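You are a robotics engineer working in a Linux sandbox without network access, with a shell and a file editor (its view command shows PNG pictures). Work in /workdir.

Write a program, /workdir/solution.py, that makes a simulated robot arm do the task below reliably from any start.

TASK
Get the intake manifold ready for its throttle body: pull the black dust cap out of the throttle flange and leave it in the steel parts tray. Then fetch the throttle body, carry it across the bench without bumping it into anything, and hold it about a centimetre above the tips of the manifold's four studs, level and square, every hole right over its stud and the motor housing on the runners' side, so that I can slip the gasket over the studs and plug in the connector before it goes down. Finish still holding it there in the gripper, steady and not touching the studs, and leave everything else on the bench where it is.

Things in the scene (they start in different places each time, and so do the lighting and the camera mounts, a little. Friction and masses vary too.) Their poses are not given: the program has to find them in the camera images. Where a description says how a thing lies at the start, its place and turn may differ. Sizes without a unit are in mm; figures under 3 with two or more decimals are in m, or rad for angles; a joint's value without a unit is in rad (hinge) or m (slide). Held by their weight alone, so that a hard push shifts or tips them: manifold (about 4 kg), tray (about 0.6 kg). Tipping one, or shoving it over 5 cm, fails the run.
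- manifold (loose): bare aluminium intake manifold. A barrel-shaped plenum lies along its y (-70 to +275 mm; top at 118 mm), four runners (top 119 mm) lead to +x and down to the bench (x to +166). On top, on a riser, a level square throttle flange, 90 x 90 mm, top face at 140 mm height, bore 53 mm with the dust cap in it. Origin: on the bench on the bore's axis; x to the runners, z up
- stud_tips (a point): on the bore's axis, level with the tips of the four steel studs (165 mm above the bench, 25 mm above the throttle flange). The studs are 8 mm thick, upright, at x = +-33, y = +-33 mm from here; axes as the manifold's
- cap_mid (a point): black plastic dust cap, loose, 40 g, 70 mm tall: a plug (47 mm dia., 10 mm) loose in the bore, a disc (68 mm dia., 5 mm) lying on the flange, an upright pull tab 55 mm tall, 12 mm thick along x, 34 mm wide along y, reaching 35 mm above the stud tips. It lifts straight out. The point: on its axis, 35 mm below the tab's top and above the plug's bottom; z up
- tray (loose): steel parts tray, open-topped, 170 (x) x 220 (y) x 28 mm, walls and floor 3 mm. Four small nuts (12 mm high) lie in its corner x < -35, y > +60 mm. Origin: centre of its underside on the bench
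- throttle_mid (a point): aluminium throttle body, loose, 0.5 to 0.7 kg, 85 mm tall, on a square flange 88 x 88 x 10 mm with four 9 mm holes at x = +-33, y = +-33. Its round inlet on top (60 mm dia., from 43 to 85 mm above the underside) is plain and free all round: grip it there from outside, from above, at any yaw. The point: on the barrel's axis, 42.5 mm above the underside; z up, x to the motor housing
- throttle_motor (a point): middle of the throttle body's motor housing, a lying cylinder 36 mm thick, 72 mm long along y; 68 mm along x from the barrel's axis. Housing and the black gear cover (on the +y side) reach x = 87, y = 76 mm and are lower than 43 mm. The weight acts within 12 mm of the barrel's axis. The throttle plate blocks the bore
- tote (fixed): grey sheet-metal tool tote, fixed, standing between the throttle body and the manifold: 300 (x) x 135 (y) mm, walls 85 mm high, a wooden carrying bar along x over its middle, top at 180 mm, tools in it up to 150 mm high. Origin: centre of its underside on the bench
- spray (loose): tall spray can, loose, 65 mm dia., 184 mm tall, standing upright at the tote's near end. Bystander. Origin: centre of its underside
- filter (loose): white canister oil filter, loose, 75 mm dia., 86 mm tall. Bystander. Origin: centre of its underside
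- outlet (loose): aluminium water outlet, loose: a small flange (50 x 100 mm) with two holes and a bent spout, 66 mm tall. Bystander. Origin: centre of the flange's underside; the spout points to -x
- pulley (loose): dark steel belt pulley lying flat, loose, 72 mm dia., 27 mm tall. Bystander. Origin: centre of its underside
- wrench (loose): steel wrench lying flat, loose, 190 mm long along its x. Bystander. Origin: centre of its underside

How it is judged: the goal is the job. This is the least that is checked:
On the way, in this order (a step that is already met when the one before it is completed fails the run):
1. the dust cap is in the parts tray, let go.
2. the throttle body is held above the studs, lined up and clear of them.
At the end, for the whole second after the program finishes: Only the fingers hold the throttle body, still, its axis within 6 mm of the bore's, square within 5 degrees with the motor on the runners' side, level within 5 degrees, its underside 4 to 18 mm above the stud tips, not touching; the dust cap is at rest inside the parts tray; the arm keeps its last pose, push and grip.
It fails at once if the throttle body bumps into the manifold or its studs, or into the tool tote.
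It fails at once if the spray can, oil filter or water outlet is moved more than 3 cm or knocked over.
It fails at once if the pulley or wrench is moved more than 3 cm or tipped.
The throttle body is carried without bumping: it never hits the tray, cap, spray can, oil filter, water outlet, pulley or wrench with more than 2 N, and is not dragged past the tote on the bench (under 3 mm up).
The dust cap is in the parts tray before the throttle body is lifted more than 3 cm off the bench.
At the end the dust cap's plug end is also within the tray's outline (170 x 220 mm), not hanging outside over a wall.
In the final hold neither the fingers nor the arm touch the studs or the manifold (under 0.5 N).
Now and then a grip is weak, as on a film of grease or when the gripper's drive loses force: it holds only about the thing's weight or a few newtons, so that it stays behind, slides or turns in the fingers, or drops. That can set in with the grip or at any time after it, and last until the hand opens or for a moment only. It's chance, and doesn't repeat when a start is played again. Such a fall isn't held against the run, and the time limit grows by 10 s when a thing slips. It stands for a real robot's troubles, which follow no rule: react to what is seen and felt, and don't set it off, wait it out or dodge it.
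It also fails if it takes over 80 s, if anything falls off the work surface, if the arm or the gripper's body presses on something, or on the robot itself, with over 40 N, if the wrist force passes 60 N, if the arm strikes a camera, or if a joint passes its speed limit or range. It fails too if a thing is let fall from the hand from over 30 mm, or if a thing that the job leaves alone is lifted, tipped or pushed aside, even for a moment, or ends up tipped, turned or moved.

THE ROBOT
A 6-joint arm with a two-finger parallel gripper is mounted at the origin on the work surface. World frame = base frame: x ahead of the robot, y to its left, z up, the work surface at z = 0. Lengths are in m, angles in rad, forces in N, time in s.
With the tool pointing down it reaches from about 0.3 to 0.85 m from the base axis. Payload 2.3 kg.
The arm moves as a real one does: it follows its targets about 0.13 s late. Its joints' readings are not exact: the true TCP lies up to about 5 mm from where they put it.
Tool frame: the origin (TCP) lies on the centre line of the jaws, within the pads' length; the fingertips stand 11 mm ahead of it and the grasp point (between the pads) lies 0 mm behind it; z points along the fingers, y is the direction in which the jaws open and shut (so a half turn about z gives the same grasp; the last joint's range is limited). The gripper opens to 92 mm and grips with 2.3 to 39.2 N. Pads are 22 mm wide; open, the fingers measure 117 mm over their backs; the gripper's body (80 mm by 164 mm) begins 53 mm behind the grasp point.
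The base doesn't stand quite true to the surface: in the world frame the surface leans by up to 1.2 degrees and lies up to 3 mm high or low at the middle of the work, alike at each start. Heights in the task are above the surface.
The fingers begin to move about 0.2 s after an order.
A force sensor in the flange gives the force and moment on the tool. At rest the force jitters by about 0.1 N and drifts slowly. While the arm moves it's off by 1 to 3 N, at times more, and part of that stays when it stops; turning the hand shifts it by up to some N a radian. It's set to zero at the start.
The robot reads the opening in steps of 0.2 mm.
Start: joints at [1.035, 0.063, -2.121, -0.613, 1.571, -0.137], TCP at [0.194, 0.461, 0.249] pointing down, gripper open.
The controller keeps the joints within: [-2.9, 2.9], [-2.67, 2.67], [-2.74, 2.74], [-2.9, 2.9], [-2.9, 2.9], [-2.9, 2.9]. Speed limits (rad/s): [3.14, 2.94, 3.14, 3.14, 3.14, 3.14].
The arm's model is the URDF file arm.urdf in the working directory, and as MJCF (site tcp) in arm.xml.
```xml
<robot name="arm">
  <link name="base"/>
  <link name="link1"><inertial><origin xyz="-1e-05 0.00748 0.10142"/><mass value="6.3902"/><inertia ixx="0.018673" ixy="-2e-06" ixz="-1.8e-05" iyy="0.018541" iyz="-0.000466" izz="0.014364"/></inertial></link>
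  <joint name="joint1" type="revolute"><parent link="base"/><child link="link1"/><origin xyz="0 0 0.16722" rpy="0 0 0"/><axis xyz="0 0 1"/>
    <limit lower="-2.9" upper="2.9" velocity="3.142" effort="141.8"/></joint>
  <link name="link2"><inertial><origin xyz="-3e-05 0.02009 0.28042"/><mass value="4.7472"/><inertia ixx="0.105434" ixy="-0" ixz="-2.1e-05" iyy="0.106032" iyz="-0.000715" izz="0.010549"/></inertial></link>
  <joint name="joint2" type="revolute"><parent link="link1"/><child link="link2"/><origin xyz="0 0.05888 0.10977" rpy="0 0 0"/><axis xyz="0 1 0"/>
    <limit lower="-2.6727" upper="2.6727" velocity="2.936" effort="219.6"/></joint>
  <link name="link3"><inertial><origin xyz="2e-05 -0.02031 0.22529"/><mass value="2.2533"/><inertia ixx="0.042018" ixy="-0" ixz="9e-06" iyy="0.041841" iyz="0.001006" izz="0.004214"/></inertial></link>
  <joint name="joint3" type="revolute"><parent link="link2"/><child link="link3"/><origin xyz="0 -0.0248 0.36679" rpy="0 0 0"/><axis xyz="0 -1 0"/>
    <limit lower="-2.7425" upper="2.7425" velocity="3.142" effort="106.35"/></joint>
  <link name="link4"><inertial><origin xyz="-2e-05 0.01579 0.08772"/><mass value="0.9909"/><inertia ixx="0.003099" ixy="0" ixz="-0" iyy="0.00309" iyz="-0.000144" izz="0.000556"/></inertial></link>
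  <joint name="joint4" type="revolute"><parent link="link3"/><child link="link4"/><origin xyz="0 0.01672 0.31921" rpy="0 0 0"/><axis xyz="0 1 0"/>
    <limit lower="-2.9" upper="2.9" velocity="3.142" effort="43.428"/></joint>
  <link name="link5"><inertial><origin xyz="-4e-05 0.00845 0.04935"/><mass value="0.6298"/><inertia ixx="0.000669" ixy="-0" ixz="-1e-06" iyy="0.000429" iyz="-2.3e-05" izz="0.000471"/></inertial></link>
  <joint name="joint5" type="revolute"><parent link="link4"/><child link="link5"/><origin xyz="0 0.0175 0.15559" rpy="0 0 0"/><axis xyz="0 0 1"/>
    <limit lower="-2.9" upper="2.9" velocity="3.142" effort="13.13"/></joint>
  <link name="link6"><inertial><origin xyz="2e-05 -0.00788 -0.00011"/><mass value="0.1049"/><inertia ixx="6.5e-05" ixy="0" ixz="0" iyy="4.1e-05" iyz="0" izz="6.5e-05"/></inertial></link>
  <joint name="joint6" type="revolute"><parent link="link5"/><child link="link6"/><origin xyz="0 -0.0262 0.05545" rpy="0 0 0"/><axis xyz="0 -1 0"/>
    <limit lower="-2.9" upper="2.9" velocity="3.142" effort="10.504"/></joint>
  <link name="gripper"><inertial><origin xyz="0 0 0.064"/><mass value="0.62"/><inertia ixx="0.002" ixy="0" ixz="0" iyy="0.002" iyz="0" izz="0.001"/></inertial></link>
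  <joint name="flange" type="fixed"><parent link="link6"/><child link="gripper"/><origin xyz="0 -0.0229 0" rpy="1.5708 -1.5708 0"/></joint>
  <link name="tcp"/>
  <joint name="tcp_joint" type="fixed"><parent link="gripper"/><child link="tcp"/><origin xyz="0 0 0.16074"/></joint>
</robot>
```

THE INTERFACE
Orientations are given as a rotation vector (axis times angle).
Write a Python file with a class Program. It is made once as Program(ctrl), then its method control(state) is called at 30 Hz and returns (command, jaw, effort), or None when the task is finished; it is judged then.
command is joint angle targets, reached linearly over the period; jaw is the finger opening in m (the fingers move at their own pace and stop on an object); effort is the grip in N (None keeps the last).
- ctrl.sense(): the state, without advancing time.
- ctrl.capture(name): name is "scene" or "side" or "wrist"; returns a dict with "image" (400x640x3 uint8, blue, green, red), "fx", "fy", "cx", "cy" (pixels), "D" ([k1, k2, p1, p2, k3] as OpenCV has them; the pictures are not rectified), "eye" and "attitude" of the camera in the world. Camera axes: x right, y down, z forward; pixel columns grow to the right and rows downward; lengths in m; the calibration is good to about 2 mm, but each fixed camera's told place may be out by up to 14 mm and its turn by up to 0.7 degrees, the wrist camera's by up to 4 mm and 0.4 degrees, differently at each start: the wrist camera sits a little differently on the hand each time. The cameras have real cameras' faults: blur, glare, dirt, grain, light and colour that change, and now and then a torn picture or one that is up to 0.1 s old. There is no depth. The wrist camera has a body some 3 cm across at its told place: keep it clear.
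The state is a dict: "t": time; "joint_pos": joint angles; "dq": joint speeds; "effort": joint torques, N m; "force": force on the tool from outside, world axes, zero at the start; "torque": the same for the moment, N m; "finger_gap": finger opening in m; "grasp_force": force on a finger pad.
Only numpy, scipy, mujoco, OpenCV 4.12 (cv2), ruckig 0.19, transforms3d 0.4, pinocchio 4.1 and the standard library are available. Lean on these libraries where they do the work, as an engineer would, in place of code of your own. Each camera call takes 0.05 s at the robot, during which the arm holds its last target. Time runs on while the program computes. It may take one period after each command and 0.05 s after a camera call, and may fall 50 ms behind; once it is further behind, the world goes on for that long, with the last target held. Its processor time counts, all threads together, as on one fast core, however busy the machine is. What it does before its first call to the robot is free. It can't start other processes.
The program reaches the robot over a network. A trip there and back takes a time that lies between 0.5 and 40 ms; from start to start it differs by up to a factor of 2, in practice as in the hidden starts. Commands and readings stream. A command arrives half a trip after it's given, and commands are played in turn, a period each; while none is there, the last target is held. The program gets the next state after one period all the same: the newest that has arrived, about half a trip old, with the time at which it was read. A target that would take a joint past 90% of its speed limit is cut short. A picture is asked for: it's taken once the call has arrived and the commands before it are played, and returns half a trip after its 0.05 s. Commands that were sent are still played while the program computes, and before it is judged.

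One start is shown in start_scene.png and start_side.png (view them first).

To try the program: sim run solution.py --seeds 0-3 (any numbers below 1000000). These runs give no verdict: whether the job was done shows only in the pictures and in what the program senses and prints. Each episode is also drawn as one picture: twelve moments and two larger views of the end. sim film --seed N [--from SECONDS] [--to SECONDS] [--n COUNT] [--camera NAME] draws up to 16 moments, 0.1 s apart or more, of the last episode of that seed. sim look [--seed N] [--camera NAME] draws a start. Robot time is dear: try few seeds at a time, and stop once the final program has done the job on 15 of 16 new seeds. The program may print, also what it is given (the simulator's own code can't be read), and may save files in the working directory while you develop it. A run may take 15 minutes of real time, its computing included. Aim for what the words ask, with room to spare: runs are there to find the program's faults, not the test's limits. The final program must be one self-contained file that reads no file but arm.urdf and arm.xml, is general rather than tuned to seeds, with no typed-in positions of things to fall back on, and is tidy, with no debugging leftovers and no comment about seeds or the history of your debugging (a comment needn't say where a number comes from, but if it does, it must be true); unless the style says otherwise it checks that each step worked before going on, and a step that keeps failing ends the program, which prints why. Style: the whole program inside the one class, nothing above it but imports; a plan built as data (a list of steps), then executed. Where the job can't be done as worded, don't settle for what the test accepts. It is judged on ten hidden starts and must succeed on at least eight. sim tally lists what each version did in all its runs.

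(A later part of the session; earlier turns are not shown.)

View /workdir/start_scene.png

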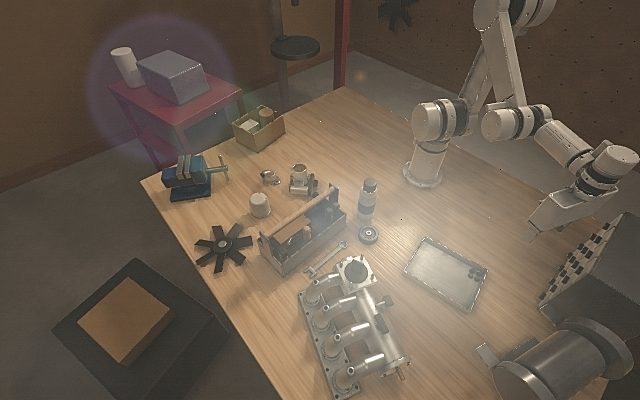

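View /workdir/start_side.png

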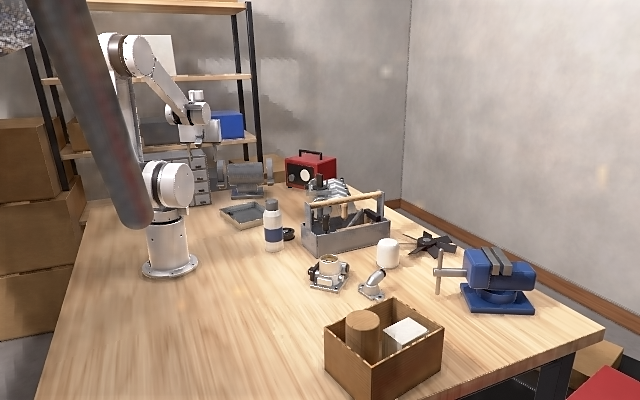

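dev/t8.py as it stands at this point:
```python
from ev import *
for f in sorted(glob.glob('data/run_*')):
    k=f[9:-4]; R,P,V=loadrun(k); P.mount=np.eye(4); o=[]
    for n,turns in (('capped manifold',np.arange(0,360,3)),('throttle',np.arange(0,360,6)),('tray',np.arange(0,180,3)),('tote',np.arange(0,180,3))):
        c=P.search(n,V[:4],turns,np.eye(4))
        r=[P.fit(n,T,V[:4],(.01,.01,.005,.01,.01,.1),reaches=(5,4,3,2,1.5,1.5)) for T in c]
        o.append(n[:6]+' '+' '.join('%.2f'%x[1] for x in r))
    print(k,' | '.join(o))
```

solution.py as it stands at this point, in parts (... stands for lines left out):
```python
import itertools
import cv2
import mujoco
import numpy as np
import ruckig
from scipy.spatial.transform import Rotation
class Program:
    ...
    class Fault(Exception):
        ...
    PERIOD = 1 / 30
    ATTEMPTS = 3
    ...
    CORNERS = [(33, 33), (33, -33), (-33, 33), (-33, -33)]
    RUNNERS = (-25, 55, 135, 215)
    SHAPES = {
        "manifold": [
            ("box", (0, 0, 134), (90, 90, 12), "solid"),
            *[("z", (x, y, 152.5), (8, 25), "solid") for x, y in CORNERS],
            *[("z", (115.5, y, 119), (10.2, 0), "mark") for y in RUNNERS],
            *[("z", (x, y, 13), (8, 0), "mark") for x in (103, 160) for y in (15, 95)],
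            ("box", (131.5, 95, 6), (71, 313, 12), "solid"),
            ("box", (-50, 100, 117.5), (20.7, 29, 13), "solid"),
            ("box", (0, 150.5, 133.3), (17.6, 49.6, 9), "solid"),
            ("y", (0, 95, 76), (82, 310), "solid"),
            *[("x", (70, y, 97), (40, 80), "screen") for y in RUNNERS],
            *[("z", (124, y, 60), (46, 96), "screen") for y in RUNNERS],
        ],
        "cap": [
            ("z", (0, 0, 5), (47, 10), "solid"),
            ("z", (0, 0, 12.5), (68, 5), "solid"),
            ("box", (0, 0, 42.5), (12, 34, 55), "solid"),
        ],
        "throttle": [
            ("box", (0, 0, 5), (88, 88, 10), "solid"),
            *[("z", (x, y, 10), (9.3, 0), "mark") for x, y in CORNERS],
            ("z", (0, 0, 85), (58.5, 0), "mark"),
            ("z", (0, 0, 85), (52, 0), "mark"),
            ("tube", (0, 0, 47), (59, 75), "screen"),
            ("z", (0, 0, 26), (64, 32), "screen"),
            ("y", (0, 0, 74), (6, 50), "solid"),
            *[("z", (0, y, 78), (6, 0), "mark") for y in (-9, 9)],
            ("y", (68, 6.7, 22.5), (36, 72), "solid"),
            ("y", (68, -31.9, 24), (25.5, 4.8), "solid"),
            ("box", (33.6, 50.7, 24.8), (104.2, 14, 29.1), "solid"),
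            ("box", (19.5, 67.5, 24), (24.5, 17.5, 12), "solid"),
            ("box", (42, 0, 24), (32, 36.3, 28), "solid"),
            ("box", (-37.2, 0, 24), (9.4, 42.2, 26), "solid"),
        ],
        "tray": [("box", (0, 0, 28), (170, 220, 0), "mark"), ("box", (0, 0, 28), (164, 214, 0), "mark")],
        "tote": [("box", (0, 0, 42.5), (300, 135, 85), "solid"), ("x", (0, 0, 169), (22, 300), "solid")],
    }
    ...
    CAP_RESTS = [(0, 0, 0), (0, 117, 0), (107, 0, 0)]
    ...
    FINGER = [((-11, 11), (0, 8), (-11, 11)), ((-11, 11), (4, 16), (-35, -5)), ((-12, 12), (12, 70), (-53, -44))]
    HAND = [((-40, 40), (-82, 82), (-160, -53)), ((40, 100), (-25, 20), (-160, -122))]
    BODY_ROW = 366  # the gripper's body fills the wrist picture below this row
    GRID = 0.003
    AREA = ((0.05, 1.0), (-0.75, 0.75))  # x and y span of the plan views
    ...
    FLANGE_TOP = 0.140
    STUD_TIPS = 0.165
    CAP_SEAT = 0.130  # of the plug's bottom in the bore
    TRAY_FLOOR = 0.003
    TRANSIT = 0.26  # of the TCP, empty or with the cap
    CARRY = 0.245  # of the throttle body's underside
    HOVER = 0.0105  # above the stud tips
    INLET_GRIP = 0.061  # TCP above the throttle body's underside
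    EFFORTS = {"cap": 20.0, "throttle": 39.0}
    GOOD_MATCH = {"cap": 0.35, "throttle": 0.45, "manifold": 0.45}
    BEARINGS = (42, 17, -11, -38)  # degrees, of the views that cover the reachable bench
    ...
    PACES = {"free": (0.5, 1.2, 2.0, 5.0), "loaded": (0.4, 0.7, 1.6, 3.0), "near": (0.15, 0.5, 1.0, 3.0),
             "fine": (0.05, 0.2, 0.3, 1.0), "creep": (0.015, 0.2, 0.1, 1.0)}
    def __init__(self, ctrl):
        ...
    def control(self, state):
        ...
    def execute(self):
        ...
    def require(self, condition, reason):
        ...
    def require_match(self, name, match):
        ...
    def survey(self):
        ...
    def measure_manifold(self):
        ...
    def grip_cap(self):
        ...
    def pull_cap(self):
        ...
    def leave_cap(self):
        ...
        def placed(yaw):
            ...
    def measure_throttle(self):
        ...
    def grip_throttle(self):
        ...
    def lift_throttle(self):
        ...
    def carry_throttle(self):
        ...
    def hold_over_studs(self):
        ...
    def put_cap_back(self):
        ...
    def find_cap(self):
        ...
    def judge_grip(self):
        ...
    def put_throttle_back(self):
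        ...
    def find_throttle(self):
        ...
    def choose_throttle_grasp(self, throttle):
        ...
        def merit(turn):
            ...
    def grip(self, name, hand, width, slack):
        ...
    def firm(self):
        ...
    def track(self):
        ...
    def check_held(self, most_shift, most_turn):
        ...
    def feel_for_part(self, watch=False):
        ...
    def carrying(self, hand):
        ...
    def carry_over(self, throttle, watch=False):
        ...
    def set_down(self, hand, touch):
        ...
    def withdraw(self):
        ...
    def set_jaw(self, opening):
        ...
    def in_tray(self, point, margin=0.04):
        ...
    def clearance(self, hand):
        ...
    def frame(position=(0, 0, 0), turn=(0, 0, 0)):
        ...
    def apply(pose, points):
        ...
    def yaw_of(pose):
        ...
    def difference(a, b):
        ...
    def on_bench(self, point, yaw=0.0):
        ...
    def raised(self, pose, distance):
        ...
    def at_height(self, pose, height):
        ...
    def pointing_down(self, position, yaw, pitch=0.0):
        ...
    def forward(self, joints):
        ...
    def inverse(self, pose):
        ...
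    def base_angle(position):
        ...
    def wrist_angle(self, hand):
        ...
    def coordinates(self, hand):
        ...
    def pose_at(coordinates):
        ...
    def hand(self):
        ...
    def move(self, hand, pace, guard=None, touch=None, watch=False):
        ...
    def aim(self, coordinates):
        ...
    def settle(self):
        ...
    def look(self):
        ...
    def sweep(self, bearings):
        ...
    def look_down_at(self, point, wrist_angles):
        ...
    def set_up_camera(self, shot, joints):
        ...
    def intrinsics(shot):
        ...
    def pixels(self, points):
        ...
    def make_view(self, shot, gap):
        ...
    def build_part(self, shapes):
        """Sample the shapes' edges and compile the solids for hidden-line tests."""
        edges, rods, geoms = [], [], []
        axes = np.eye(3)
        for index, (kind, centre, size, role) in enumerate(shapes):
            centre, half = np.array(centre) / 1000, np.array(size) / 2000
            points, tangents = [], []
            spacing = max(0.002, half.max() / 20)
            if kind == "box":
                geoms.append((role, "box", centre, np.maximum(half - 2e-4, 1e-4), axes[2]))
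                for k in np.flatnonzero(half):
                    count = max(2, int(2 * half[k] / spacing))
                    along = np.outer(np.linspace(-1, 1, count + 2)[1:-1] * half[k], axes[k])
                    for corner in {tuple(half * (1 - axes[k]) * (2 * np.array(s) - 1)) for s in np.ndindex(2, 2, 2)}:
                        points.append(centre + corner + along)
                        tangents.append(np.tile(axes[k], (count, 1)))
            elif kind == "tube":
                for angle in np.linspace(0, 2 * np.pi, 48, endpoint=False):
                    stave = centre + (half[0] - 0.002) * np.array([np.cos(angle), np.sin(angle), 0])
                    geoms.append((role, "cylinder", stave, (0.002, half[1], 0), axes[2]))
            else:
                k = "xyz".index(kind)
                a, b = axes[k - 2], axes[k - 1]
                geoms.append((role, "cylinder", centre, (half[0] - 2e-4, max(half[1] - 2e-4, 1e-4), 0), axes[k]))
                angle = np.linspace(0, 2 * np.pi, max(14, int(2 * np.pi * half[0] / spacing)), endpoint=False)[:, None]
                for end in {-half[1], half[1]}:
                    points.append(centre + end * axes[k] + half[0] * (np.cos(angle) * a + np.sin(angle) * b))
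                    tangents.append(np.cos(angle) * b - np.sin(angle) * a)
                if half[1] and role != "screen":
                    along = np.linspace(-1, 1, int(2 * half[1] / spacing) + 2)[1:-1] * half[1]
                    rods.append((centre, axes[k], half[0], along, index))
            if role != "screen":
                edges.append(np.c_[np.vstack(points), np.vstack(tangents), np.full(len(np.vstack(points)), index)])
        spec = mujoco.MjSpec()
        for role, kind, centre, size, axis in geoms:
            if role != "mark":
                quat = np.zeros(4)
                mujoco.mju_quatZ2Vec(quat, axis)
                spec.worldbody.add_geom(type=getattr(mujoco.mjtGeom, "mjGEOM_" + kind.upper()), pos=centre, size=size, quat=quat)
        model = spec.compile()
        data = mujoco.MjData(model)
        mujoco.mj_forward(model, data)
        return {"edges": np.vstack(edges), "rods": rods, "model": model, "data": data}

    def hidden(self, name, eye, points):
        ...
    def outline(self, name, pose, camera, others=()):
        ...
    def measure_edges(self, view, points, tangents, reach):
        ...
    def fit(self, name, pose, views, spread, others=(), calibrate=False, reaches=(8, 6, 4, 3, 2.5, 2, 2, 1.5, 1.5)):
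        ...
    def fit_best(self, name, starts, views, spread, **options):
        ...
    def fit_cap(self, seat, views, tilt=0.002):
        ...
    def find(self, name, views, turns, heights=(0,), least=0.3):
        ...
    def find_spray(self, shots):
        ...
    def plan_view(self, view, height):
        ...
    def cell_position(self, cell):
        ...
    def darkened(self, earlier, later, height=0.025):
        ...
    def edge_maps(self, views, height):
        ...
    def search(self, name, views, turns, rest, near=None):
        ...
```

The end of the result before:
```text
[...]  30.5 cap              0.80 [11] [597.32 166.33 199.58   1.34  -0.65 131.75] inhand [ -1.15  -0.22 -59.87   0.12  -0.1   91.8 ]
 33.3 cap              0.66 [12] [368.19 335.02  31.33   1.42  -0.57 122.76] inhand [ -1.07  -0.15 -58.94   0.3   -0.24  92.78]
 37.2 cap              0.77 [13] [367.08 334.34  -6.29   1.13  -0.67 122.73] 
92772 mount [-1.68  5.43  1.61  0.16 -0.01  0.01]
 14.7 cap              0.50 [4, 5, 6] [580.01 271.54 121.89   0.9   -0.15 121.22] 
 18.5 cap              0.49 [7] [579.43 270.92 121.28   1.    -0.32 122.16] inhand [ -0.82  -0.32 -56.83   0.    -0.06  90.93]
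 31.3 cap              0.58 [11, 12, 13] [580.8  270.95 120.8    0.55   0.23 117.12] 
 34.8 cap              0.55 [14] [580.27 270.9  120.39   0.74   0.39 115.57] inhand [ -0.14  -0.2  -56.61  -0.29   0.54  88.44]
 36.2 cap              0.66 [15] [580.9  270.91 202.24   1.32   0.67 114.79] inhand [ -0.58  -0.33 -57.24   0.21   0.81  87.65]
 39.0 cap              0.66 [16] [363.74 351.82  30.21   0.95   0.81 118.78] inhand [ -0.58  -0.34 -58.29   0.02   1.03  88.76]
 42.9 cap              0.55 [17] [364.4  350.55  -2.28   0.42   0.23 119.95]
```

```bash
cd /workdir; cat solution.py; wc -l solution.py; awk 'length>125' solution.py
```

```text
import itertools

import cv2
import mujoco
import numpy as np
import ruckig
from scipy.spatial.transform import Rotation


class Program:
    """Uncap the intake manifold, then hold the throttle body over its studs.

    Parts are found by matching edge models to wrist-camera pictures. Poses are 4x4 matrices, lengths in m
    unless marked mm. The steps are generators that yield once a control period and raise Fault when their
    check fails.
    """

    class Fault(Exception):
        """A step did not work."""

    PERIOD = 1 / 30
    ATTEMPTS = 3

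    # Edge models in mm: (box, tube or a cylinder's axis; centre; size; role). A "mark" only shows edges,
    # a "screen" only hides them, a "solid" does both. Origins are on the underside.
    CORNERS = [(33, 33), (33, -33), (-33, 33), (-33, -33)]
    RUNNERS = (-25, 55, 135, 215)
    SHAPES = {
        "manifold": [
            ("box", (0, 0, 134), (90, 90, 12), "solid"),
            *[("z", (x, y, 152.5), (8, 25), "solid") for x, y in CORNERS],
            *[("z", (115.5, y, 119), (10.2, 0), "mark") for y in RUNNERS],
            *[("z", (x, y, 13), (8, 0), "mark") for x in (103, 160) for y in (15, 95)],
            ("box", (131.5, 95, 6), (71, 313, 12), "solid"),
            ("box", (-50, 100, 117.5), (20.7, 29, 13), "solid"),
            ("box", (0, 150.5, 133.3), (17.6, 49.6, 9), "solid"),
            ("y", (0, 95, 76), (82, 310), "solid"),
            *[("x", (70, y, 97), (40, 80), "screen") for y in RUNNERS],
            *[("z", (124, y, 60), (46, 96), "screen") for y in RUNNERS],
        ],
        "cap": [
            ("z", (0, 0, 5), (47, 10), "solid"),
            ("z", (0, 0, 12.5), (68, 5), "solid"),
            ("box", (0, 0, 42.5), (12, 34, 55), "solid"),
        ],
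        "throttle": [
            ("box", (0, 0, 5), (88, 88, 10), "solid"),
            *[("z", (x, y, 10), (9.3, 0), "mark") for x, y in CORNERS],
            ("z", (0, 0, 85), (58.5, 0), "mark"),
            ("z", (0, 0, 85), (52, 0), "mark"),
            ("tube", (0, 0, 47), (59, 75), "screen"),
            ("z", (0, 0, 26), (64, 32), "screen"),
            ("y", (0, 0, 74), (6, 50), "solid"),
            *[("z", (0, y, 78), (6, 0), "mark") for y in (-9, 9)],
            ("y", (68, 6.7, 22.5), (36, 72), "solid"),
            ("y", (68, -31.9, 24), (25.5, 4.8), "solid"),
            ("box", (33.6, 50.7, 24.8), (104.2, 14, 29.1), "solid"),
            ("box", (19.5, 67.5, 24), (24.5, 17.5, 12), "solid"),
            ("box", (42, 0, 24), (32, 36.3, 28), "solid"),
            ("box", (-37.2, 0, 24), (9.4, 42.2, 26), "solid"),
        ],
        "tray": [("box", (0, 0, 28), (170, 220, 0), "mark"), ("box", (0, 0, 28), (164, 214, 0), "mark")],
        "tote": [("box", (0, 0, 42.5), (300, 135, 85), "solid"), ("x", (0, 0, 169), (22, 300), "solid")],
    }
    SHAPES["capped manifold"] = SHAPES["manifold"] + [("z", (0, 0, 142.5), (68, 5), "solid")]

    # The ways the cap can rest, as rotation vectors in degrees: on its plug, on the tab's face, on the tab's edge.
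    CAP_RESTS = [(0, 0, 0), (0, 117, 0), (107, 0, 0)]

    # Boxes in the tool frame, mm: one finger (y counted from its pad), and the gripper's body and camera.
    FINGER = [((-11, 11), (0, 8), (-11, 11)), ((-11, 11), (4, 16), (-35, -5)), ((-12, 12), (12, 70), (-53, -44))]
    HAND = [((-40, 40), (-82, 82), (-160, -53)), ((40, 100), (-25, 20), (-160, -122))]
    BODY_ROW = 366  # the gripper's body fills the wrist picture below this row

    GRID = 0.003
    AREA = ((0.05, 1.0), (-0.75, 0.75))  # x and y span of the plan views

    # Heights above the bench.
    FLANGE_TOP = 0.140
    STUD_TIPS = 0.165
    CAP_SEAT = 0.130  # of the plug's bottom in the bore
    TRAY_FLOOR = 0.003
    TRANSIT = 0.26  # of the TCP, empty or with the cap
    CARRY = 0.245  # of the throttle body's underside

    HOVER = 0.0105  # above the stud tips
    INLET_GRIP = 0.061  # TCP above the throttle body's underside
    EFFORTS = {"cap": 20.0, "throttle": 39.0}
    GOOD_MATCH = {"cap": 0.35, "throttle": 0.45, "manifold": 0.45}
    BEARINGS = (42, 17, -11, -38)  # degrees, of the views that cover the reachable bench
    # Speed and acceleration limits, linear then angular.
    PACES = {"free": (0.5, 1.2, 2.0, 5.0), "loaded": (0.4, 0.7, 1.6, 3.0), "near": (0.15, 0.5, 1.0, 3.0),
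             "fine": (0.05, 0.2, 0.3, 1.0), "creep": (0.015, 0.2, 0.1, 1.0)}

    def __init__(self, ctrl):
        self.ctrl = ctrl
        self.model = mujoco.MjModel.from_xml_path("arm.xml")
        self.data = mujoco.MjData(self.model)
        self.parts = {name: self.build_part(shapes) for name, shapes in self.SHAPES.items()}
        self.state = self.joints = self.target = None
        self.jaw, self.effort = 0.092, 20.0
        self.hand_eye = self.K = self.undistort = None
        self.mount = np.eye(4)  # the wrist camera's true pose relative to its told pose
        self.poses = {}
        self.first_views = []
        self.pitches, self.pitch = itertools.cycle((0.15, 0.3, 0.02)), None
        self.throttle_home = self.throttle_grasp = None
        self.held, self.width, self.in_hand = None, 0.0, None
        # (step, action, next step, step after a fault). An action may return another next step.
        self.plan = [
            ("survey the bench", self.survey, "measure the manifold", "survey the bench"),
            ("measure the manifold", self.measure_manifold, "grip the cap", "survey the bench"),
            ("grip the cap", self.grip_cap, "pull the cap", "put the cap back"),
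            ("pull the cap", self.pull_cap, "leave the cap in the tray", "put the cap back"),
            ("leave the cap in the tray", self.leave_cap, "measure the throttle body", "find the cap"),
            ("measure the throttle body", self.measure_throttle, "grip the throttle body", "find the throttle body"),
            ("grip the throttle body", self.grip_throttle, "lift the throttle body", "put the throttle body back"),
            ("lift the throttle body", self.lift_throttle, "carry the throttle body", "put the throttle body back"),
            ("carry the throttle body", self.carry_throttle, "hold it over the studs", "judge the grip"),
            ("hold it over the studs", self.hold_over_studs, None, "judge the grip"),
            # Reached only after a fault.
            ("put the cap back", self.put_cap_back, "grip the cap", "find the cap"),
            ("find the cap", self.find_cap, "grip the cap", "find the cap"),
            ("judge the grip", self.judge_grip, "carry the throttle body", "put the throttle body back"),
            ("put the throttle body back", self.put_throttle_back, "measure the throttle body", "find the throttle body"),
            ("find the throttle body", self.find_throttle, "measure the throttle body", "find the throttle body"),
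        ]
        self.routine = self.execute()

    # ---------------------------------------------------------------- running the plan

    def control(self, state):
        self.state = state
        if self.joints is None:
            self.joints = np.array(state["joint_pos"])
            self.target = self.coordinates(self.forward(self.joints))
        try:
            next(self.routine)
        except StopIteration:
            return None
        return self.joints.copy(), self.jaw, self.effort

    def execute(self):
        steps = {name: rest for name, *rest in self.plan}
        faults = dict.fromkeys(steps, 0)
        name = self.plan[0][0]
        while name:
            action, following, recovery = steps[name]
            try:
                name = (yield from action()) or following
            except self.Fault as fault:
                print(f"{self.state['t']:.1f} s, {name}: {fault}")
                faults[name] += 1
                if faults[name] == self.ATTEMPTS:
                    print(f"Stopped: could not {name} in {self.ATTEMPTS} attempts")
                    return
                name = recovery
        print(f"Done at {self.state['t']:.1f} s")

    def require(self, condition, reason):
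        if not condition:
            raise self.Fault(reason)

    def require_match(self, name, match):
        self.require(match > self.GOOD_MATCH[name], f"the {name} is not recognised (match {match:.2f})")

    # ---------------------------------------------------------------- steps

    def survey(self):
        """Sweep the reachable bench with the wrist camera and find everything. A repeat looks further out or in."""
        self.pitch = next(self.pitches)
        views = self.first_views = yield from self.sweep(self.BEARINGS)
        self.poses["manifold"] = self.find("capped manifold", views, np.arange(0, 360, 3))
        self.poses["throttle"] = self.find("throttle", views, np.arange(0, 360, 6))
        self.poses["tray"] = self.find("tray", views, np.arange(0, 180, 3))
        self.poses["tote"] = self.find("tote", views, np.arange(0, 180, 3))
        fixed = [self.ctrl.capture("scene"), self.ctrl.capture("side")]
        self.poses["spray"] = self.find_spray([view["shot"] for view in views] + fixed)

    def measure_manifold(self):
        """Turning the hand about its own axis gives stereo and also calibrates the camera's mount."""
        views = yield from self.look_down_at(self.poses["manifold"][:3, 3], (1.4, 0, -1.4))
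        spread = (0.01, 0.01, 0.01, 0.02, 0.02, 0.1)
        self.mount = np.eye(4)
        manifold, _ = self.fit("capped manifold", self.poses["manifold"], views, spread, calibrate=True,
                               reaches=(12, 10, 8, 6, 4, 3, 2.5, 2, 1.5))
        cap, match = self.fit_cap(manifold @ self.frame((0, 0, self.CAP_SEAT)), views)
        self.require_match("cap", match)
        manifold, match = self.fit("manifold", manifold, views, spread, others=[("cap", cap)], calibrate=True,
                                   reaches=(3, 2, 1.5))
        self.require_match("manifold", match)
        self.poses.update(manifold=manifold, cap=cap)

    def grip_cap(self):
        """Pinch the tab from above: across its thickness, or across its width if it lies flat."""
        cap = self.poses["cap"]
        upright, flat = cap[2, 2] > 0.7, abs(cap[2, 0]) > 0.7
        point = self.apply(cap, (0, 0, 0.056 if upright else 0.050))
        jaws = cap[:3, 1 if flat else 0]
        hands = []
        for turn in (np.pi / 2, -np.pi / 2):
            foot = self.on_bench(point, np.arctan2(jaws[1], jaws[0]) + turn)
            hands.append(foot @ self.pointing_down((0, 0, max(point[2] - foot[2, 3], 0.017)), 0))
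        yield from self.grip("cap", min(hands, key=lambda hand: abs(self.wrist_angle(hand))), 0.034 if flat else 0.012, 0.028)

    def pull_cap(self):
        yield from self.move(self.at_height(self.hand(), self.TRANSIT), "near", guard=15, watch=True)
        yield from self.check_held(0.008, 0.15)

    def leave_cap(self):
        """Over the tray a slipping cap does no harm, so it is set down however it is held."""
        def placed(yaw):
            hand = self.on_bench(self.poses["tray"][:3, 3], yaw)
            cap = self.pointing_down((0, 0, 0), 0) @ self.in_hand
            middle = self.apply(cap, (0, 0, 0.03))
            lowest = self.apply(cap, self.parts["cap"]["edges"][:, :3])[:, 2].min()
            return hand @ self.pointing_down((-middle[0], -middle[1], self.TRAY_FLOOR - lowest), 0)

        best = max(np.radians(np.arange(0, 360, 15)),
                   key=lambda yaw: min(self.clearance(placed(yaw)), 0.06) - 0.015 * abs(self.wrist_angle(placed(yaw))))
        yield from self.move(self.at_height(placed(best), self.TRANSIT), "loaded")
        yield from self.move(self.raised(placed(best), 0.03), "loaded", guard=12)
        yield from self.track()
        yield from self.set_down(placed(best), touch=2.5)
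        yield from self.move(self.at_height(self.hand(), self.TRANSIT), "free")
        view = yield from self.look()
        cap, match = self.fit("cap", placed(best) @ self.in_hand, [view], (0.01, 0.01, 0.003, 0.02, 0.02, 0.2))
        self.require_match("cap", match)
        self.require(self.in_tray(self.apply(cap, (0, 0, 0.03))), "the cap is not inside the tray")

    def measure_throttle(self):
        throttle = self.poses["throttle"]
        self.throttle_grasp = self.choose_throttle_grasp(throttle)
        wrist = self.wrist_angle(throttle @ self.throttle_grasp)
        views = yield from self.look_down_at(throttle[:3, 3], (wrist - np.copysign(1.3, wrist), wrist))
        starts = self.search("throttle", views, np.arange(0, 360, 6), self.frame((0, 0, throttle[2, 3])))
        throttle, match = self.fit_best("throttle", [throttle] + starts, views, (0.01, 0.01, 0.01, 0.03, 0.03, 0.1))
        self.require_match("throttle", match)
        if self.difference(throttle, self.poses["throttle"])[1] > 0.1:
            self.throttle_grasp = self.choose_throttle_grasp(throttle)
        level = self.on_bench(throttle[:3, 3], self.yaw_of(throttle))
        standing = throttle[2, 3] - level[2, 3] < 0.015 and self.difference(level, throttle)[1] < 0.04
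        if standing:
            level[:3, 3] = self.apply(throttle, (0, 0, 0.04)) - 0.04 * level[:3, 2]
            throttle = level
        if standing or self.throttle_home is None:
            self.throttle_home = throttle
        self.poses["throttle"] = throttle

    def grip_throttle(self):
        yield from self.grip("throttle", self.poses["throttle"] @ self.throttle_grasp, 0.060, 0.018)

    def lift_throttle(self):
        yield from self.move(self.raised(self.hand(), 0.015), "fine", watch=True)
        yield from self.check_held(0.0025, 0.045)
        yield from self.move(self.carrying(self.hand()), "loaded", watch=True)
        yield from self.check_held(0.0025, 0.045)

    def carry_throttle(self):
        yield from self.carry_over(self.poses["manifold"] @ self.frame((0, 0, self.STUD_TIPS)), watch=True)
        yield from self.check_held(0.0025, 0.045)

    def hold_over_studs(self):
        """Come down in stages, lining up on pictures that show the throttle body and the manifold together."""
        for gap, pace in [(0.03, "near")] + [(self.HOVER, "fine")] * 4:
            seat = self.frame((0, 0, self.STUD_TIPS + gap))
            throttle = self.forward(self.state["joint_pos"]) @ self.in_hand
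            goal = self.poses["manifold"] @ seat @ np.linalg.inv(throttle) @ self.hand()
            yield from self.move(goal, pace, guard=8, watch=True)
            view = yield from self.check_held(0.0025, 0.045)
            throttle = view["hand"] @ self.in_hand
            manifold, match = self.fit("manifold", self.poses["manifold"], [view], (0.001, 0.001, 0.0003, 0.001, 0.001, 0.005),
                                       others=[("throttle", throttle)], reaches=(4, 3, 2, 2, 1.5, 1.5))
            if match > self.GOOD_MATCH["manifold"]:
                self.poses["manifold"] = manifold
            shift, turn = self.difference(self.poses["manifold"] @ seat, throttle)
            if gap == self.HOVER and shift < 0.0006 and turn < 0.008:
< truncated lines 278-682 >
...ngle = np.linspace(0, 2 * np.pi, max(14, int(2 * np.pi * half[0] / spacing)), endpoint=False)[:, None]
                for end in {-half[1], half[1]}:
                    points.append(centre + end * axes[k] + half[0] * (np.cos(angle) * a + np.sin(angle) * b))
                    tangents.append(np.cos(angle) * b - np.sin(angle) * a)
                if half[1] and role != "screen":
                    along = np.linspace(-1, 1, int(2 * half[1] / spacing) + 2)[1:-1] * half[1]
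                    rods.append((centre, axes[k], half[0], along, index))
            if role != "screen":
                edges.append(np.c_[np.vstack(points), np.vstack(tangents), np.full(len(np.vstack(points)), index)])
        spec = mujoco.MjSpec()
        for role, kind, centre, size, axis in geoms:
            if role != "mark":
                quat = np.zeros(4)
                mujoco.mju_quatZ2Vec(quat, axis)
                spec.worldbody.add_geom(type=getattr(mujoco.mjtGeom, "mjGEOM_" + kind.upper()), pos=centre, size=size, quat=quat)
        model = spec.compile()
        data = mujoco.MjData(model)
        mujoco.mj_forward(model, data)
        return {"edges": np.vstack(edges), "rods": rods, "model": model, "data": data}

    def hidden(self, name, eye, points):
        """Which points (part frame) the part's solids hide from the eye."""
        part = self.parts[name]
        rays = points - eye
        length = np.linalg.norm(rays, axis=1)
        hit, reach = np.zeros(len(rays), np.int32), np.zeros(len(rays))
        mujoco.mj_multiRay(part["model"], part["data"], eye, (rays / length[:, None]).ravel(), None, True, -1,
                           hit, reach, None, len(rays), 10.0)
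        return (hit >= 0) & (reach < length - 5e-4)

    def outline(self, name, pose, camera, others=()):
        """Edge and silhouette samples of a part that the camera can see: points and tangents in the part's frame."""
        part = self.parts[name]
        eye = self.apply(np.linalg.inv(pose), camera[:3, 3])
        rows = [part["edges"]]
        for centre, axis, radius, along, index in part["rods"]:
            across = eye - centre - axis * ((eye - centre) @ axis)
            distance = np.linalg.norm(across)
            if distance > 1.2 * radius:
                across, cos = across / distance, radius / distance
                for side in (-1, 1):
                    rim = radius * (cos * across + side * np.sqrt(1 - cos ** 2) * np.cross(axis, across))
                    rows.append(np.c_[centre + rim + np.outer(along, axis), np.tile([*axis, index], (len(along), 1))])
        rows = np.vstack(rows)
        rows = rows[~self.hidden(name, eye, rows[:, :3])]
        for other, other_pose in others:
            back = np.linalg.inv(other_pose)
            rows = rows[~self.hidden(other, self.apply(back, camera[:3, 3]), self.apply(back @ pose, rows[:, :3]))]
        return rows

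    # ---------------------------------------------------------------- fitting a model to pictures

    def measure_edges(self, view, points, tangents, reach):
        """For camera-frame edge samples, the image normal, the offset along it to the nearest strong edge, and that edge's weight."""
        pixel = self.pixels(points)
        along = self.pixels(points + 1e-3 * tangents) - pixel
        along /= np.linalg.norm(along, axis=1, keepdims=True) + 1e-9
        normal = along[:, ::-1] * (1, -1)
        steps = np.arange(-np.ceil(reach) - 1.5, np.ceil(reach) + 1.6, 0.5)
        profile = 0
        for shift in (-1.2, 0, 1.2):
            at = (pixel[:, None] + steps[:, None] * normal[:, None] + shift * along[:, None]).astype(np.float32)
            profile = profile + cv2.remap(view["tone"], at, None, cv2.INTER_LINEAR, borderMode=cv2.BORDER_REPLICATE) / 3
        slope = np.linalg.norm(profile[:, 2:] - profile[:, :-2], axis=2)
        peaks = (slope[:, 1:-1] >= slope[:, 2:]) & (slope[:, 1:-1] > slope[:, :-2])
        merit = peaks * slope[:, 1:-1] ** 0.7 * np.exp(-(steps[2:-2] / reach) ** 2)
        best, rows = merit.argmax(axis=1), np.arange(len(points))
        before, top, after = (slope[rows, best + k] for k in range(3))
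        offset = steps[best + 2] + 0.5 * np.clip(0.5 * (after - before) / (2 * top - before - after + 1e-6), -0.5, 0.5)
        column, row = np.clip(pixel, 0, np.array(view["clear"].shape[::-1]) - 1).astype(int).T
        seen = view["clear"][row, column] > 0
        return normal, offset, seen * peaks[rows, best] * top ** 2 / (top ** 2 + 0.06 ** 2), seen

    def fit(self, name, pose, views, spread, others=(), calibrate=False, reaches=(8, 6, 4, 3, 2.5, 2, 2, 1.5, 1.5)):
        """Refine a part's pose on the edges in the views; returns the pose and the share of its outline that was matched."""
        size = 12 if calibrate else 6
        prior = np.diag(1 / np.r_[spread, [0.003] * 3, [0.004] * 3][:size] ** 2)
        total, mount = np.zeros(size), self.mount
        for turn, reach in enumerate(reaches):
            if turn % 3 == 0:
                outlines = [self.outline(name, pose, view["told"] @ mount, others) for view in views]
            blocks = []
            for view, rows in zip(views, outlines):
                relative = np.linalg.inv(view["told"] @ mount) @ pose
                turned = relative[:3, :3]
                points = self.apply(relative, rows[:, :3])
                normal, offset, weight, seen = self.measure_edges(view, points, rows[:, 3:6] @ turned.T, reach)
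                pull = normal * self.K.diagonal()[:2] / points[:, 2:]
                pull = np.c_[pull, -(pull * points[:, :2]).sum(axis=1) / points[:, 2]]
                jacobian = np.c_[pull @ turned, np.cross(rows[:, :3], pull @ turned), -pull, -np.cross(points, pull)]
                blocks.append(np.c_[jacobian[:, :size], offset, weight][seen])
            table = np.vstack(blocks)
            if len(table) < 30:
                return pose, 0.0
            jacobian, offset, weight = table[:, :size], table[:, -2], table[:, -1]
            step = np.zeros(size)
            for _ in range(4):
                robust = 0.3 * weight / (1 + ((offset - jacobian @ step) / (0.35 * reach)) ** 2)
                step = np.linalg.solve(jacobian.T * robust @ jacobian + prior, jacobian.T @ (robust * offset) - prior @ total)
            total += step
            pose = pose @ self.frame(step[:3], step[3:6])
            if calibrate:
                mount = mount @ self.frame(step[6:9], step[9:])
        self.mount = mount
        return pose, float(np.mean(weight * (np.abs(offset - jacobian @ step) < 0.8)))

    def fit_best(self, name, starts, views, spread, **options):
        return max((self.fit(name, start, views, spread, **options) for start in starts), key=lambda found: found[1])

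    def fit_cap(self, seat, views, tilt=0.002):
        """The cap's pose near a given one, whichever way its tab is turned."""
        starts = [seat @ self.frame(turn=(0, 0, yaw)) for yaw in np.radians(np.arange(0, 180, 15))]
        spread = (0.003, 0.003, 0.0003 + 0.03 * tilt, tilt, tilt, 0.2)
        return self.fit_best("cap", starts, views, spread, reaches=(6, 4, 3, 2, 1.5, 1.5))

    # ---------------------------------------------------------------- searching the bench

    def find(self, name, views, turns, heights=(0,), least=0.3):
        starts = [pose for height in heights for pose in self.search(name, views, turns, self.frame((0, 0, height)))]
        pose, match = self.fit_best(name, starts, views, (0.01, 0.01, 0.005, 0.01, 0.01, 0.1), reaches=(5, 4, 3, 2, 1.5, 1.5))
        self.require(match > least, f"the {name} was not found")
        return pose

    def find_spray(self, shots):
        """The spray can: the spot near the tote's near end where the pictures show a blue band between two white ones."""
        end = min(self.apply(self.poses["tote"], [(-0.2, 0, 0), (0.2, 0, 0)]), key=np.linalg.norm)
        span = np.arange(-0.18, 0.18, 0.004)
        spots = end + np.stack(np.meshgrid(span, span, [0.0]), axis=-1)[:, :, 0]
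        votes = 0
        for shot in shots:
            tone = np.log(cv2.GaussianBlur(shot["image"].astype(np.float32), (0, 0), 1.0) + 15)
            towards = (shot["eye"] - spots) * (1, 1, 0)
            front = spots + 0.0325 * towards / np.linalg.norm(towards, axis=-1, keepdims=True)
            bands = []
            for height in (0.022, 0.060, 0.080, 0.120):
                at = self.apply(np.linalg.inv(self.frame(shot["eye"], shot["attitude"])), front + (0, 0, height)) @ self.intrinsics(shot).T
                bands.append(cv2.remap(tone, (at[..., :2] / at[..., 2:]).astype(np.float32), None, cv2.INTER_LINEAR))
            white, label = np.minimum(bands[0], bands[3]), np.maximum(bands[1], bands[2])
            darker = np.clip((white - label)[..., 2] / 0.4, 0, 1)
            votes = votes + darker * np.clip((label[..., 0] - label[..., 1] + 0.1) / 0.3, 0, 1)
        beside_tote = np.any(np.abs(self.apply(np.linalg.inv(self.poses["tote"]), spots)[..., :2]) > (0.165, 0.085), axis=-1)
        votes = cv2.GaussianBlur(votes, (0, 0), 3) * beside_tote
        return self.frame(spots.reshape(-1, 3)[votes.argmax()])

    def plan_view(self, view, height):
        """A picture's grey tones and clear mask, projected onto the level plane at a height. Rows run along x."""
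        (x0, x1), (y0, y1) = self.AREA
        to_world = [[0, self.GRID, x0], [self.GRID, 0, y0], [0, 0, height], [0, 0, 1]]
        warp = self.K @ np.linalg.inv(view["told"] @ self.mount)[:3] @ to_world
        size = (round((y1 - y0) / self.GRID), round((x1 - x0) / self.GRID))
        grey = cv2.warpPerspective(view["grey"], warp, size, flags=cv2.INTER_LINEAR | cv2.WARP_INVERSE_MAP)
        clear = cv2.warpPerspective(view["clear"], warp, size, flags=cv2.INTER_NEAREST | cv2.WARP_INVERSE_MAP)
        return grey, cv2.erode(clear, np.ones((3, 3), np.uint8))

    def cell_position(self, cell):
        return np.array(self.AREA)[:, 0] + np.array(cell) * self.GRID

    def darkened(self, earlier, later, height=0.025):
        """The cap-sized spot that has darkened most between two sweeps, and by how much in log tone."""
        total, count = 0, 0
        for old, new in zip(earlier, later):
            (before, clear_before), (after, clear_after) = self.plan_view(old, height), self.plan_view(new, height)
            clear = clear_before & clear_after
            total = total + clear * (before - after - np.median((before - after)[clear > 0]))
            count = count + clear
        change = cv2.GaussianBlur(total / np.maximum(count, 1), (0, 0), 0.012 / self.GRID)
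        return np.r_[self.cell_position(np.unravel_index(change.argmax(), change.shape)), height], change.max()

    def edge_maps(self, views, height):
        """Plan view at one height of how well the pictures agree on an edge, for each of eight directions."""
        total, count = 0, 0
        for view in views:
            plan, clear = self.plan_view(view, height)
            dx, dy = cv2.Scharr(plan, -1, 0, 1) / 32, cv2.Scharr(plan, -1, 1, 0) / 32
            scale = clear / (dx * dx + dy * dy + 0.05 ** 2)
            total = total + np.array([(dx * dx - dy * dy) * scale, 2 * dx * dy * scale])
            count = count + clear
        total = total / (count + np.float32(0.5))
        return [np.maximum(np.float32(np.cos(a)) * total[0] + np.float32(np.sin(a)) * total[1], -0.2) for a in np.arange(8) * np.pi / 4]

    def search(self, name, views, turns, rest, near=None):
        """The four likeliest poses of a part that rests as in the pose `rest`, turned and shifted over the bench."""
        rows = self.outline(name, rest, self.frame((0, 0, 5)))
        points, tangents = self.apply(rest, rows[:, :3]), rows[:, 3:6] @ rest[:3, :3].T
        usable = np.flatnonzero((np.abs(tangents[:, 2]) < 0.7) & (np.hypot(points[:, 0], points[:, 1]) < 0.18))
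        usable = usable[::max(1, len(usable) // 200)]
        points, normals = points[usable], np.arctan2(tangents[usable, 1], tangents[usable, 0]) + np.pi / 2
        levels = np.round((points[:, 2] - rest[2, 3]) / 0.02)
        maps = {level: self.edge_maps(views, np.median(points[levels == level, 2])) for level in set(levels)}
        margin = int(0.18 / self.GRID) + 1
        size = np.array(maps[levels[0]][0].shape) - 2 * margin
        best, best_yaw = np.full(size, -np.inf, np.float32), np.zeros(size)
        for yaw in np.radians(turns):
            cells = margin + np.round(self.apply(self.frame(turn=(0, 0, yaw)), points)[:, :2] / self.GRID).astype(int)
            directions = np.round((normals + yaw) * 8 / np.pi).astype(int) % 8
            score = np.zeros(size, np.float32)
            for (i, j), level, direction in zip(cells, levels, directions):
                score += maps[level][direction][i:i + size[0], j:j + size[1]]
            best_yaw[score > best] = yaw
            best = np.maximum(best, score)
        places = self.cell_position(margin + np.moveaxis(np.indices(size), 0, -1))
        if near is not None:
            best[np.linalg.norm(places - near[:2], axis=-1) > 0.05] = -np.inf
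        poses = []
        for _ in range(4):
            cell = np.unravel_index(best.argmax(), size)
            poses.append(self.frame((*places[cell], 0), (0, 0, best_yaw[cell])) @ rest)
            best[np.linalg.norm(places - places[cell], axis=-1) < 0.013] = -np.inf
        return poses
890 solution.py
        yield from self.grip("cap", min(hands, key=lambda hand: abs(self.wrist_angle(hand))), 0.034 if flat else 0.012, 0.028)
            manifold, match = self.fit("manifold", self.poses["manifold"], [view], (0.001, 0.001, 0.0003, 0.001, 0.001, 0.005),
        self.require(rim[2] < -0.008 and abs(rim[0]) < 0.008 and self.in_hand[2, 2] < -np.cos(0.2), "the grip is too shallow")
        self.poses["throttle"] = self.find("throttle", views, np.arange(0, 360, 6), (0, self.FLANGE_TOP, self.STUD_TIPS), 0.4)
        self.require(np.abs(error).max() < 1e-4 and np.all(np.abs(joints) < self.model.jnt_range[:, 1] - 0.02), "out of reach")
        self.undistort = cv2.initUndistortRectifyMap(self.K, shot["D"], None, self.K, shot["image"].shape[1::-1], cv2.CV_32FC1)
                spec.worldbody.add_geom(type=getattr(mujoco.mjtGeom, "mjGEOM_" + kind.upper()), pos=centre, size=size, quat=quat)
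        """For camera-frame edge samples, the image normal, the offset along it to the nearest strong edge, and that edge's weight."""
                step = np.linalg.solve(jacobian.T * robust @ jacobian + prior, jacobian.T @ (robust * offset) - prior @ total)
        pose, match = self.fit_best(name, starts, views, (0.01, 0.01, 0.005, 0.01, 0.01, 0.1), reaches=(5, 4, 3, 2, 1.5, 1.5))
                at = self.apply(np.linalg.inv(self.frame(shot["eye"], shot["attitude"])), front + (0, 0, height)) @ self.intrinsics(shot).T
        return [np.maximum(np.float32(np.cos(a)) * total[0] + np.float32(np.sin(a)) * total[1], -0.2) for a in np.arange(8) * np.pi / 4]
```

```bash
cd /workdir; python - <<'E'
s=open('solution.py').read()
def rep(a,b):
    global s
    assert s.count(a)==1,(a,s.count(a)); s=s.replace(a,b)
rep("for index, (kind, centre, size, role) in enumerate(shapes):","for kind, centre, size, role in shapes:")
rep("half[0], along, index))","half[0], along))")
rep("np.vstack(tangents), np.full(len(np.vstack(points)), index)])","np.vstack(tangents)])")
rep("for centre, axis, radius, along, index in","for centre, axis, radius, along in")
rep("np.tile([*axis, index], (len(along), 1))","np.tile(axis, (len(along), 1))")
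s=s.replace("rows[:, 3:6]","rows[:, 3:]")
rep("    # Heights above the bench.\n","    # Heights.\n")
rep('''        yield from self.grip("cap", min(hands, key=lambda hand: abs(self.wrist_angle(hand))), 0.034 if flat else 0.012, 0.028)
''','''        hand = min(hands, key=lambda hand: abs(self.wrist_angle(hand)))
        yield from self.grip("cap", hand, width=0.034 if flat else 0.012, slack=0.028)
''')
rep("@ self.throttle_grasp, 0.060, 0.018)","@ self.throttle_grasp, width=0.060, slack=0.018)")
rep('''            manifold, match = self.fit("manifold", self.poses["manifold"], [view], (0.001, 0.001, 0.0003, 0.001, 0.001, 0.005),
                                       others=[("throttle", throttle)], reaches=(4, 3, 2, 2, 1.5, 1.5))
''','''            manifold, match = self.fit("manifold", self.poses["manifold"], [view],
                                       (0.001, 0.001, 0.0003, 0.001, 0.001, 0.005),
                                       others=[("throttle", throttle)], reaches=(4, 3, 2, 2, 1.5, 1.5))
''')
rep('''        self.require(rim[2] < -0.008 and abs(rim[0]) < 0.008 and self.in_hand[2, 2] < -np.cos(0.2), "the grip is too shallow")
''','''        deep, centred, straight = rim[2] < -0.008, abs(rim[0]) < 0.008, self.in_hand[2, 2] < -np.cos(0.2)
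        self.require(deep and centred and straight, "the throttle body sits badly in the fingers")
''')
rep('''np.arange(0, 360, 6), (0, self.FLANGE_TOP, self.STUD_TIPS), 0.4)''','''np.arange(0, 360, 6),
                                           heights=(0, self.FLANGE_TOP, self.STUD_TIPS), least=0.4)''')
rep('''        self.require(np.abs(error).max() < 1e-4 and np.all(np.abs(joints) < self.model.jnt_range[:, 1] - 0.02), "out of reach")
''','''        in_range = np.all(np.abs(joints) < self.model.jnt_range[:, 1] - 0.02)
        self.require(np.abs(error).max() < 1e-4 and in_range, "out of reach")
''')
rep('''        self.undistort = cv2.initUndistortRectifyMap(self.K, shot["D"], None, self.K, shot["image"].shape[1::-1], cv2.CV_32FC1)
''','''        size = shot["image"].shape[1::-1]
        self.undistort = cv2.initUndistortRectifyMap(self.K, shot["D"], None, self.K, size, cv2.CV_32FC1)
''')
rep('''spec.worldbody.add_geom(type=getattr(mujoco.mjtGeom, "mjGEOM_" + kind.upper()), pos''','''spec.worldbody.add_geom(type=kind, pos''')
rep('geoms.append((role, "box",','geoms.append((role, box,')
s=s.replace('geoms.append((role, "cylinder",','geoms.append((role, cylinder,')
rep("        axes = np.eye(3)\n","        axes = np.eye(3)\n        box, cylinder = mujoco.mjtGeom.mjGEOM_BOX, mujoco.mjtGeom.mjGEOM_CYLINDER\n")
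rep('''"""For camera-frame edge samples, the image normal, the offset along it to the nearest strong edge, and that edge's weight."""''',
'''"""Look within `reach` pixels across each edge sample (camera frame) for an edge in the picture.

        Returns each sample's image normal, the edge's offset along it, its weight, and whether the sample is in view.
        """''')
rep('''"""Refine a part's pose on the edges in the views; returns the pose and the share of its outline that was matched."""''',
'''"""Refine a part's pose on the edges in the views by robust least squares, one round for each of `reaches`.

        `spread` is how far the pose may be out (x, y, z and the turns about them), `others` are parts that may hide
        it, and `calibrate` also refines the camera's mount. Returns the pose and the matched share of its outline.
        """''')
rep('''                step = np.linalg.solve(jacobian.T * robust @ jacobian + prior, jacobian.T @ (robust * offset) - prior @ total)
''','''                weighted = jacobian.T * robust
                step = np.linalg.solve(weighted @ jacobian + prior, weighted @ offset - prior @ total)
''')
rep('''views, (0.01, 0.01, 0.005, 0.01, 0.01, 0.1), reaches''','''views, (0.01, 0.01, 0.005, 0.01, 0.01, 0.1),
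                                    reaches''')
rep('''            bands = []
''','''            to_camera = np.linalg.inv(self.frame(shot["eye"], shot["attitude"]))
            bands = []
''')
rep('''self.apply(np.linalg.inv(self.frame(shot["eye"], shot["attitude"])), front''','''self.apply(to_camera, front''')
rep('''        return [np.maximum(np.float32(np.cos(a)) * total[0] + np.float32(np.sin(a)) * total[1], -0.2) for a in np.arange(8) * np.pi / 4]
''','''        doubled = np.arange(8, dtype=np.float32) * np.float32(np.pi / 4)
        return [np.maximum(np.cos(angle) * total[0] + np.sin(angle) * total[1], -0.2) for angle in doubled]
''')
open('solution.py','w').write(s)
E
awk 'length>125' solution.py; python dev/t8.py | head -3 && sim run solution.py --seeds 100-107
```

```text
90947 capped 0.52 0.27 0.29 0.24 | thrott 0.66 0.29 0.24 0.17 | tray 0.77 0.42 0.57 0.54 | tote 0.49 0.47 0.43 0.44
91082 capped 0.50 0.24 0.29 0.25 | thrott 0.58 0.41 0.37 0.26 | tray 0.82 0.47 0.32 0.37 | tote 0.44 0.42 0.45 0.37
91771 capped 0.40 0.19 0.20 0.15 | thrott 0.64 0.29 0.17 0.19 | tray 0.48 0.45 0.43 0.34 | tote 0.49 0.42 0.47 0.39
seed 100: ran (43.09 s, 3.12 s of it while the program computed)
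  peaks (forces smoothed over 0.04 s; joint_speed as a share of its limit): {'wrist_N': 8.48, 'joint_speed': 0.64}
  printed:
    Holding 10.2 mm above the studs, 0.1 mm off their axis, 0.1 degrees off square and level
    Done at 41.7 s
seed 101: ran (41.92 s, 2.47 s of it while the program computed)
  peaks (forces smoothed over 0.04 s; joint_speed as a share of its limit): {'wrist_N': 6.63, 'joint_speed': 0.63}
  printed:
    Holding 10.6 mm above the studs, 0.5 mm off their axis, 0.1 degrees off square and level
    Done at 40.6 s
seed 102: ran (62.86 s, 3.67 s of it while the program computed)
  peaks (forces smoothed over 0.04 s; joint_speed as a share of its limit): {'wrist_N': 8.34, 'joint_speed': 0.63}
  printed:
    37.8 s, carry the throttle body: the throttle is not recognised (match 0.45)
    39.5 s, judge the grip: the throttle is not recognised (match 0.45)
    Holding 10.3 mm above the studs, 0.3 mm off their axis, 0.1 degrees off square and level
    Done at 61.5 s
seed 103: ran (47.15 s, 3.19 s of it while the program computed)
  peaks (forces smoothed over 0.04 s; joint_speed as a share of its limit): {'wrist_N': 8.05, 'joint_speed': 0.64}
  printed:
    Holding 10.7 mm above the studs, 0.4 mm off their axis, 0.1 degrees off square and level
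    Done at 45.8 s
seed 104: ran (70.84 s, 3.02 s of it while the program computed)
  peaks (forces smoothed over 0.04 s; joint_speed as a share of its limit): {'wrist_N': 11.77, 'joint_speed': 0.63}
  printed:
    41.8 s, hold it over the studs: the throttle slipped 2.8 mm and 1.0 degrees
    42.6 s, judge the grip: the throttle slipped 2.4 mm and 0.6 degrees
    Holding 11.4 mm above the studs, 0.9 mm off their axis, 0.3 degrees off square and level
    Done at 69.5 s
seed 105: ran (50.13 s, 2.46 s of it while the program computed)
  peaks (forces smoothed over 0.04 s; joint_speed as a share of its limit): {'wrist_N': 6.45, 'joint_speed': 0.66}
  printed:
    42.2 s, hold it over the studs: the throttle body does not settle over the studs
    Holding 10.7 mm above the studs, 0.3 mm off their axis, 0.1 degrees off square and level
    Done at 48.8 s
seed 106: ran (43.19 s, 3.12 s of it while the program computed)
  peaks (forces smoothed over 0.04 s; joint_speed as a share of its limit): {'wrist_N': 7.45, 'joint_speed': 0.63}
  printed:
    Holding 10.2 mm above the studs, 0.3 mm off their axis, 0.2 degrees off square and level
    Done at 41.8 s
seed 107: ran (45.23 s, 3.44 s of it while the program computed)
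  peaks (forces smoothed over 0.04 s; joint_speed as a share of its limit): {'wrist_N': 10.94, 'joint_speed': 0.7}
  printed:
    Holding 10.9 mm above the studs, 0.4 mm off their axis, 0.1 degrees off square and level
    Done at 43.9 s
seed 100 drawn, picture: /workdir/pics/film_40_100.png
seed 101 drawn, picture: /workdir/pics/film_40_101.png
seed 102 drawn, picture: /workdir/pics/film_40_102.png
seed 103 drawn, picture: /workdir/pics/film_40_103.png
seed 104 drawn, picture: /workdir/pics/film_40_104.png
seed 105 drawn, picture: /workdir/pics/film_40_105.png
seed 106 drawn, picture: /workdir/pics/film_40_106.png
seed 107 drawn, picture: /workdir/pics/film_40_107.png
8 run
```

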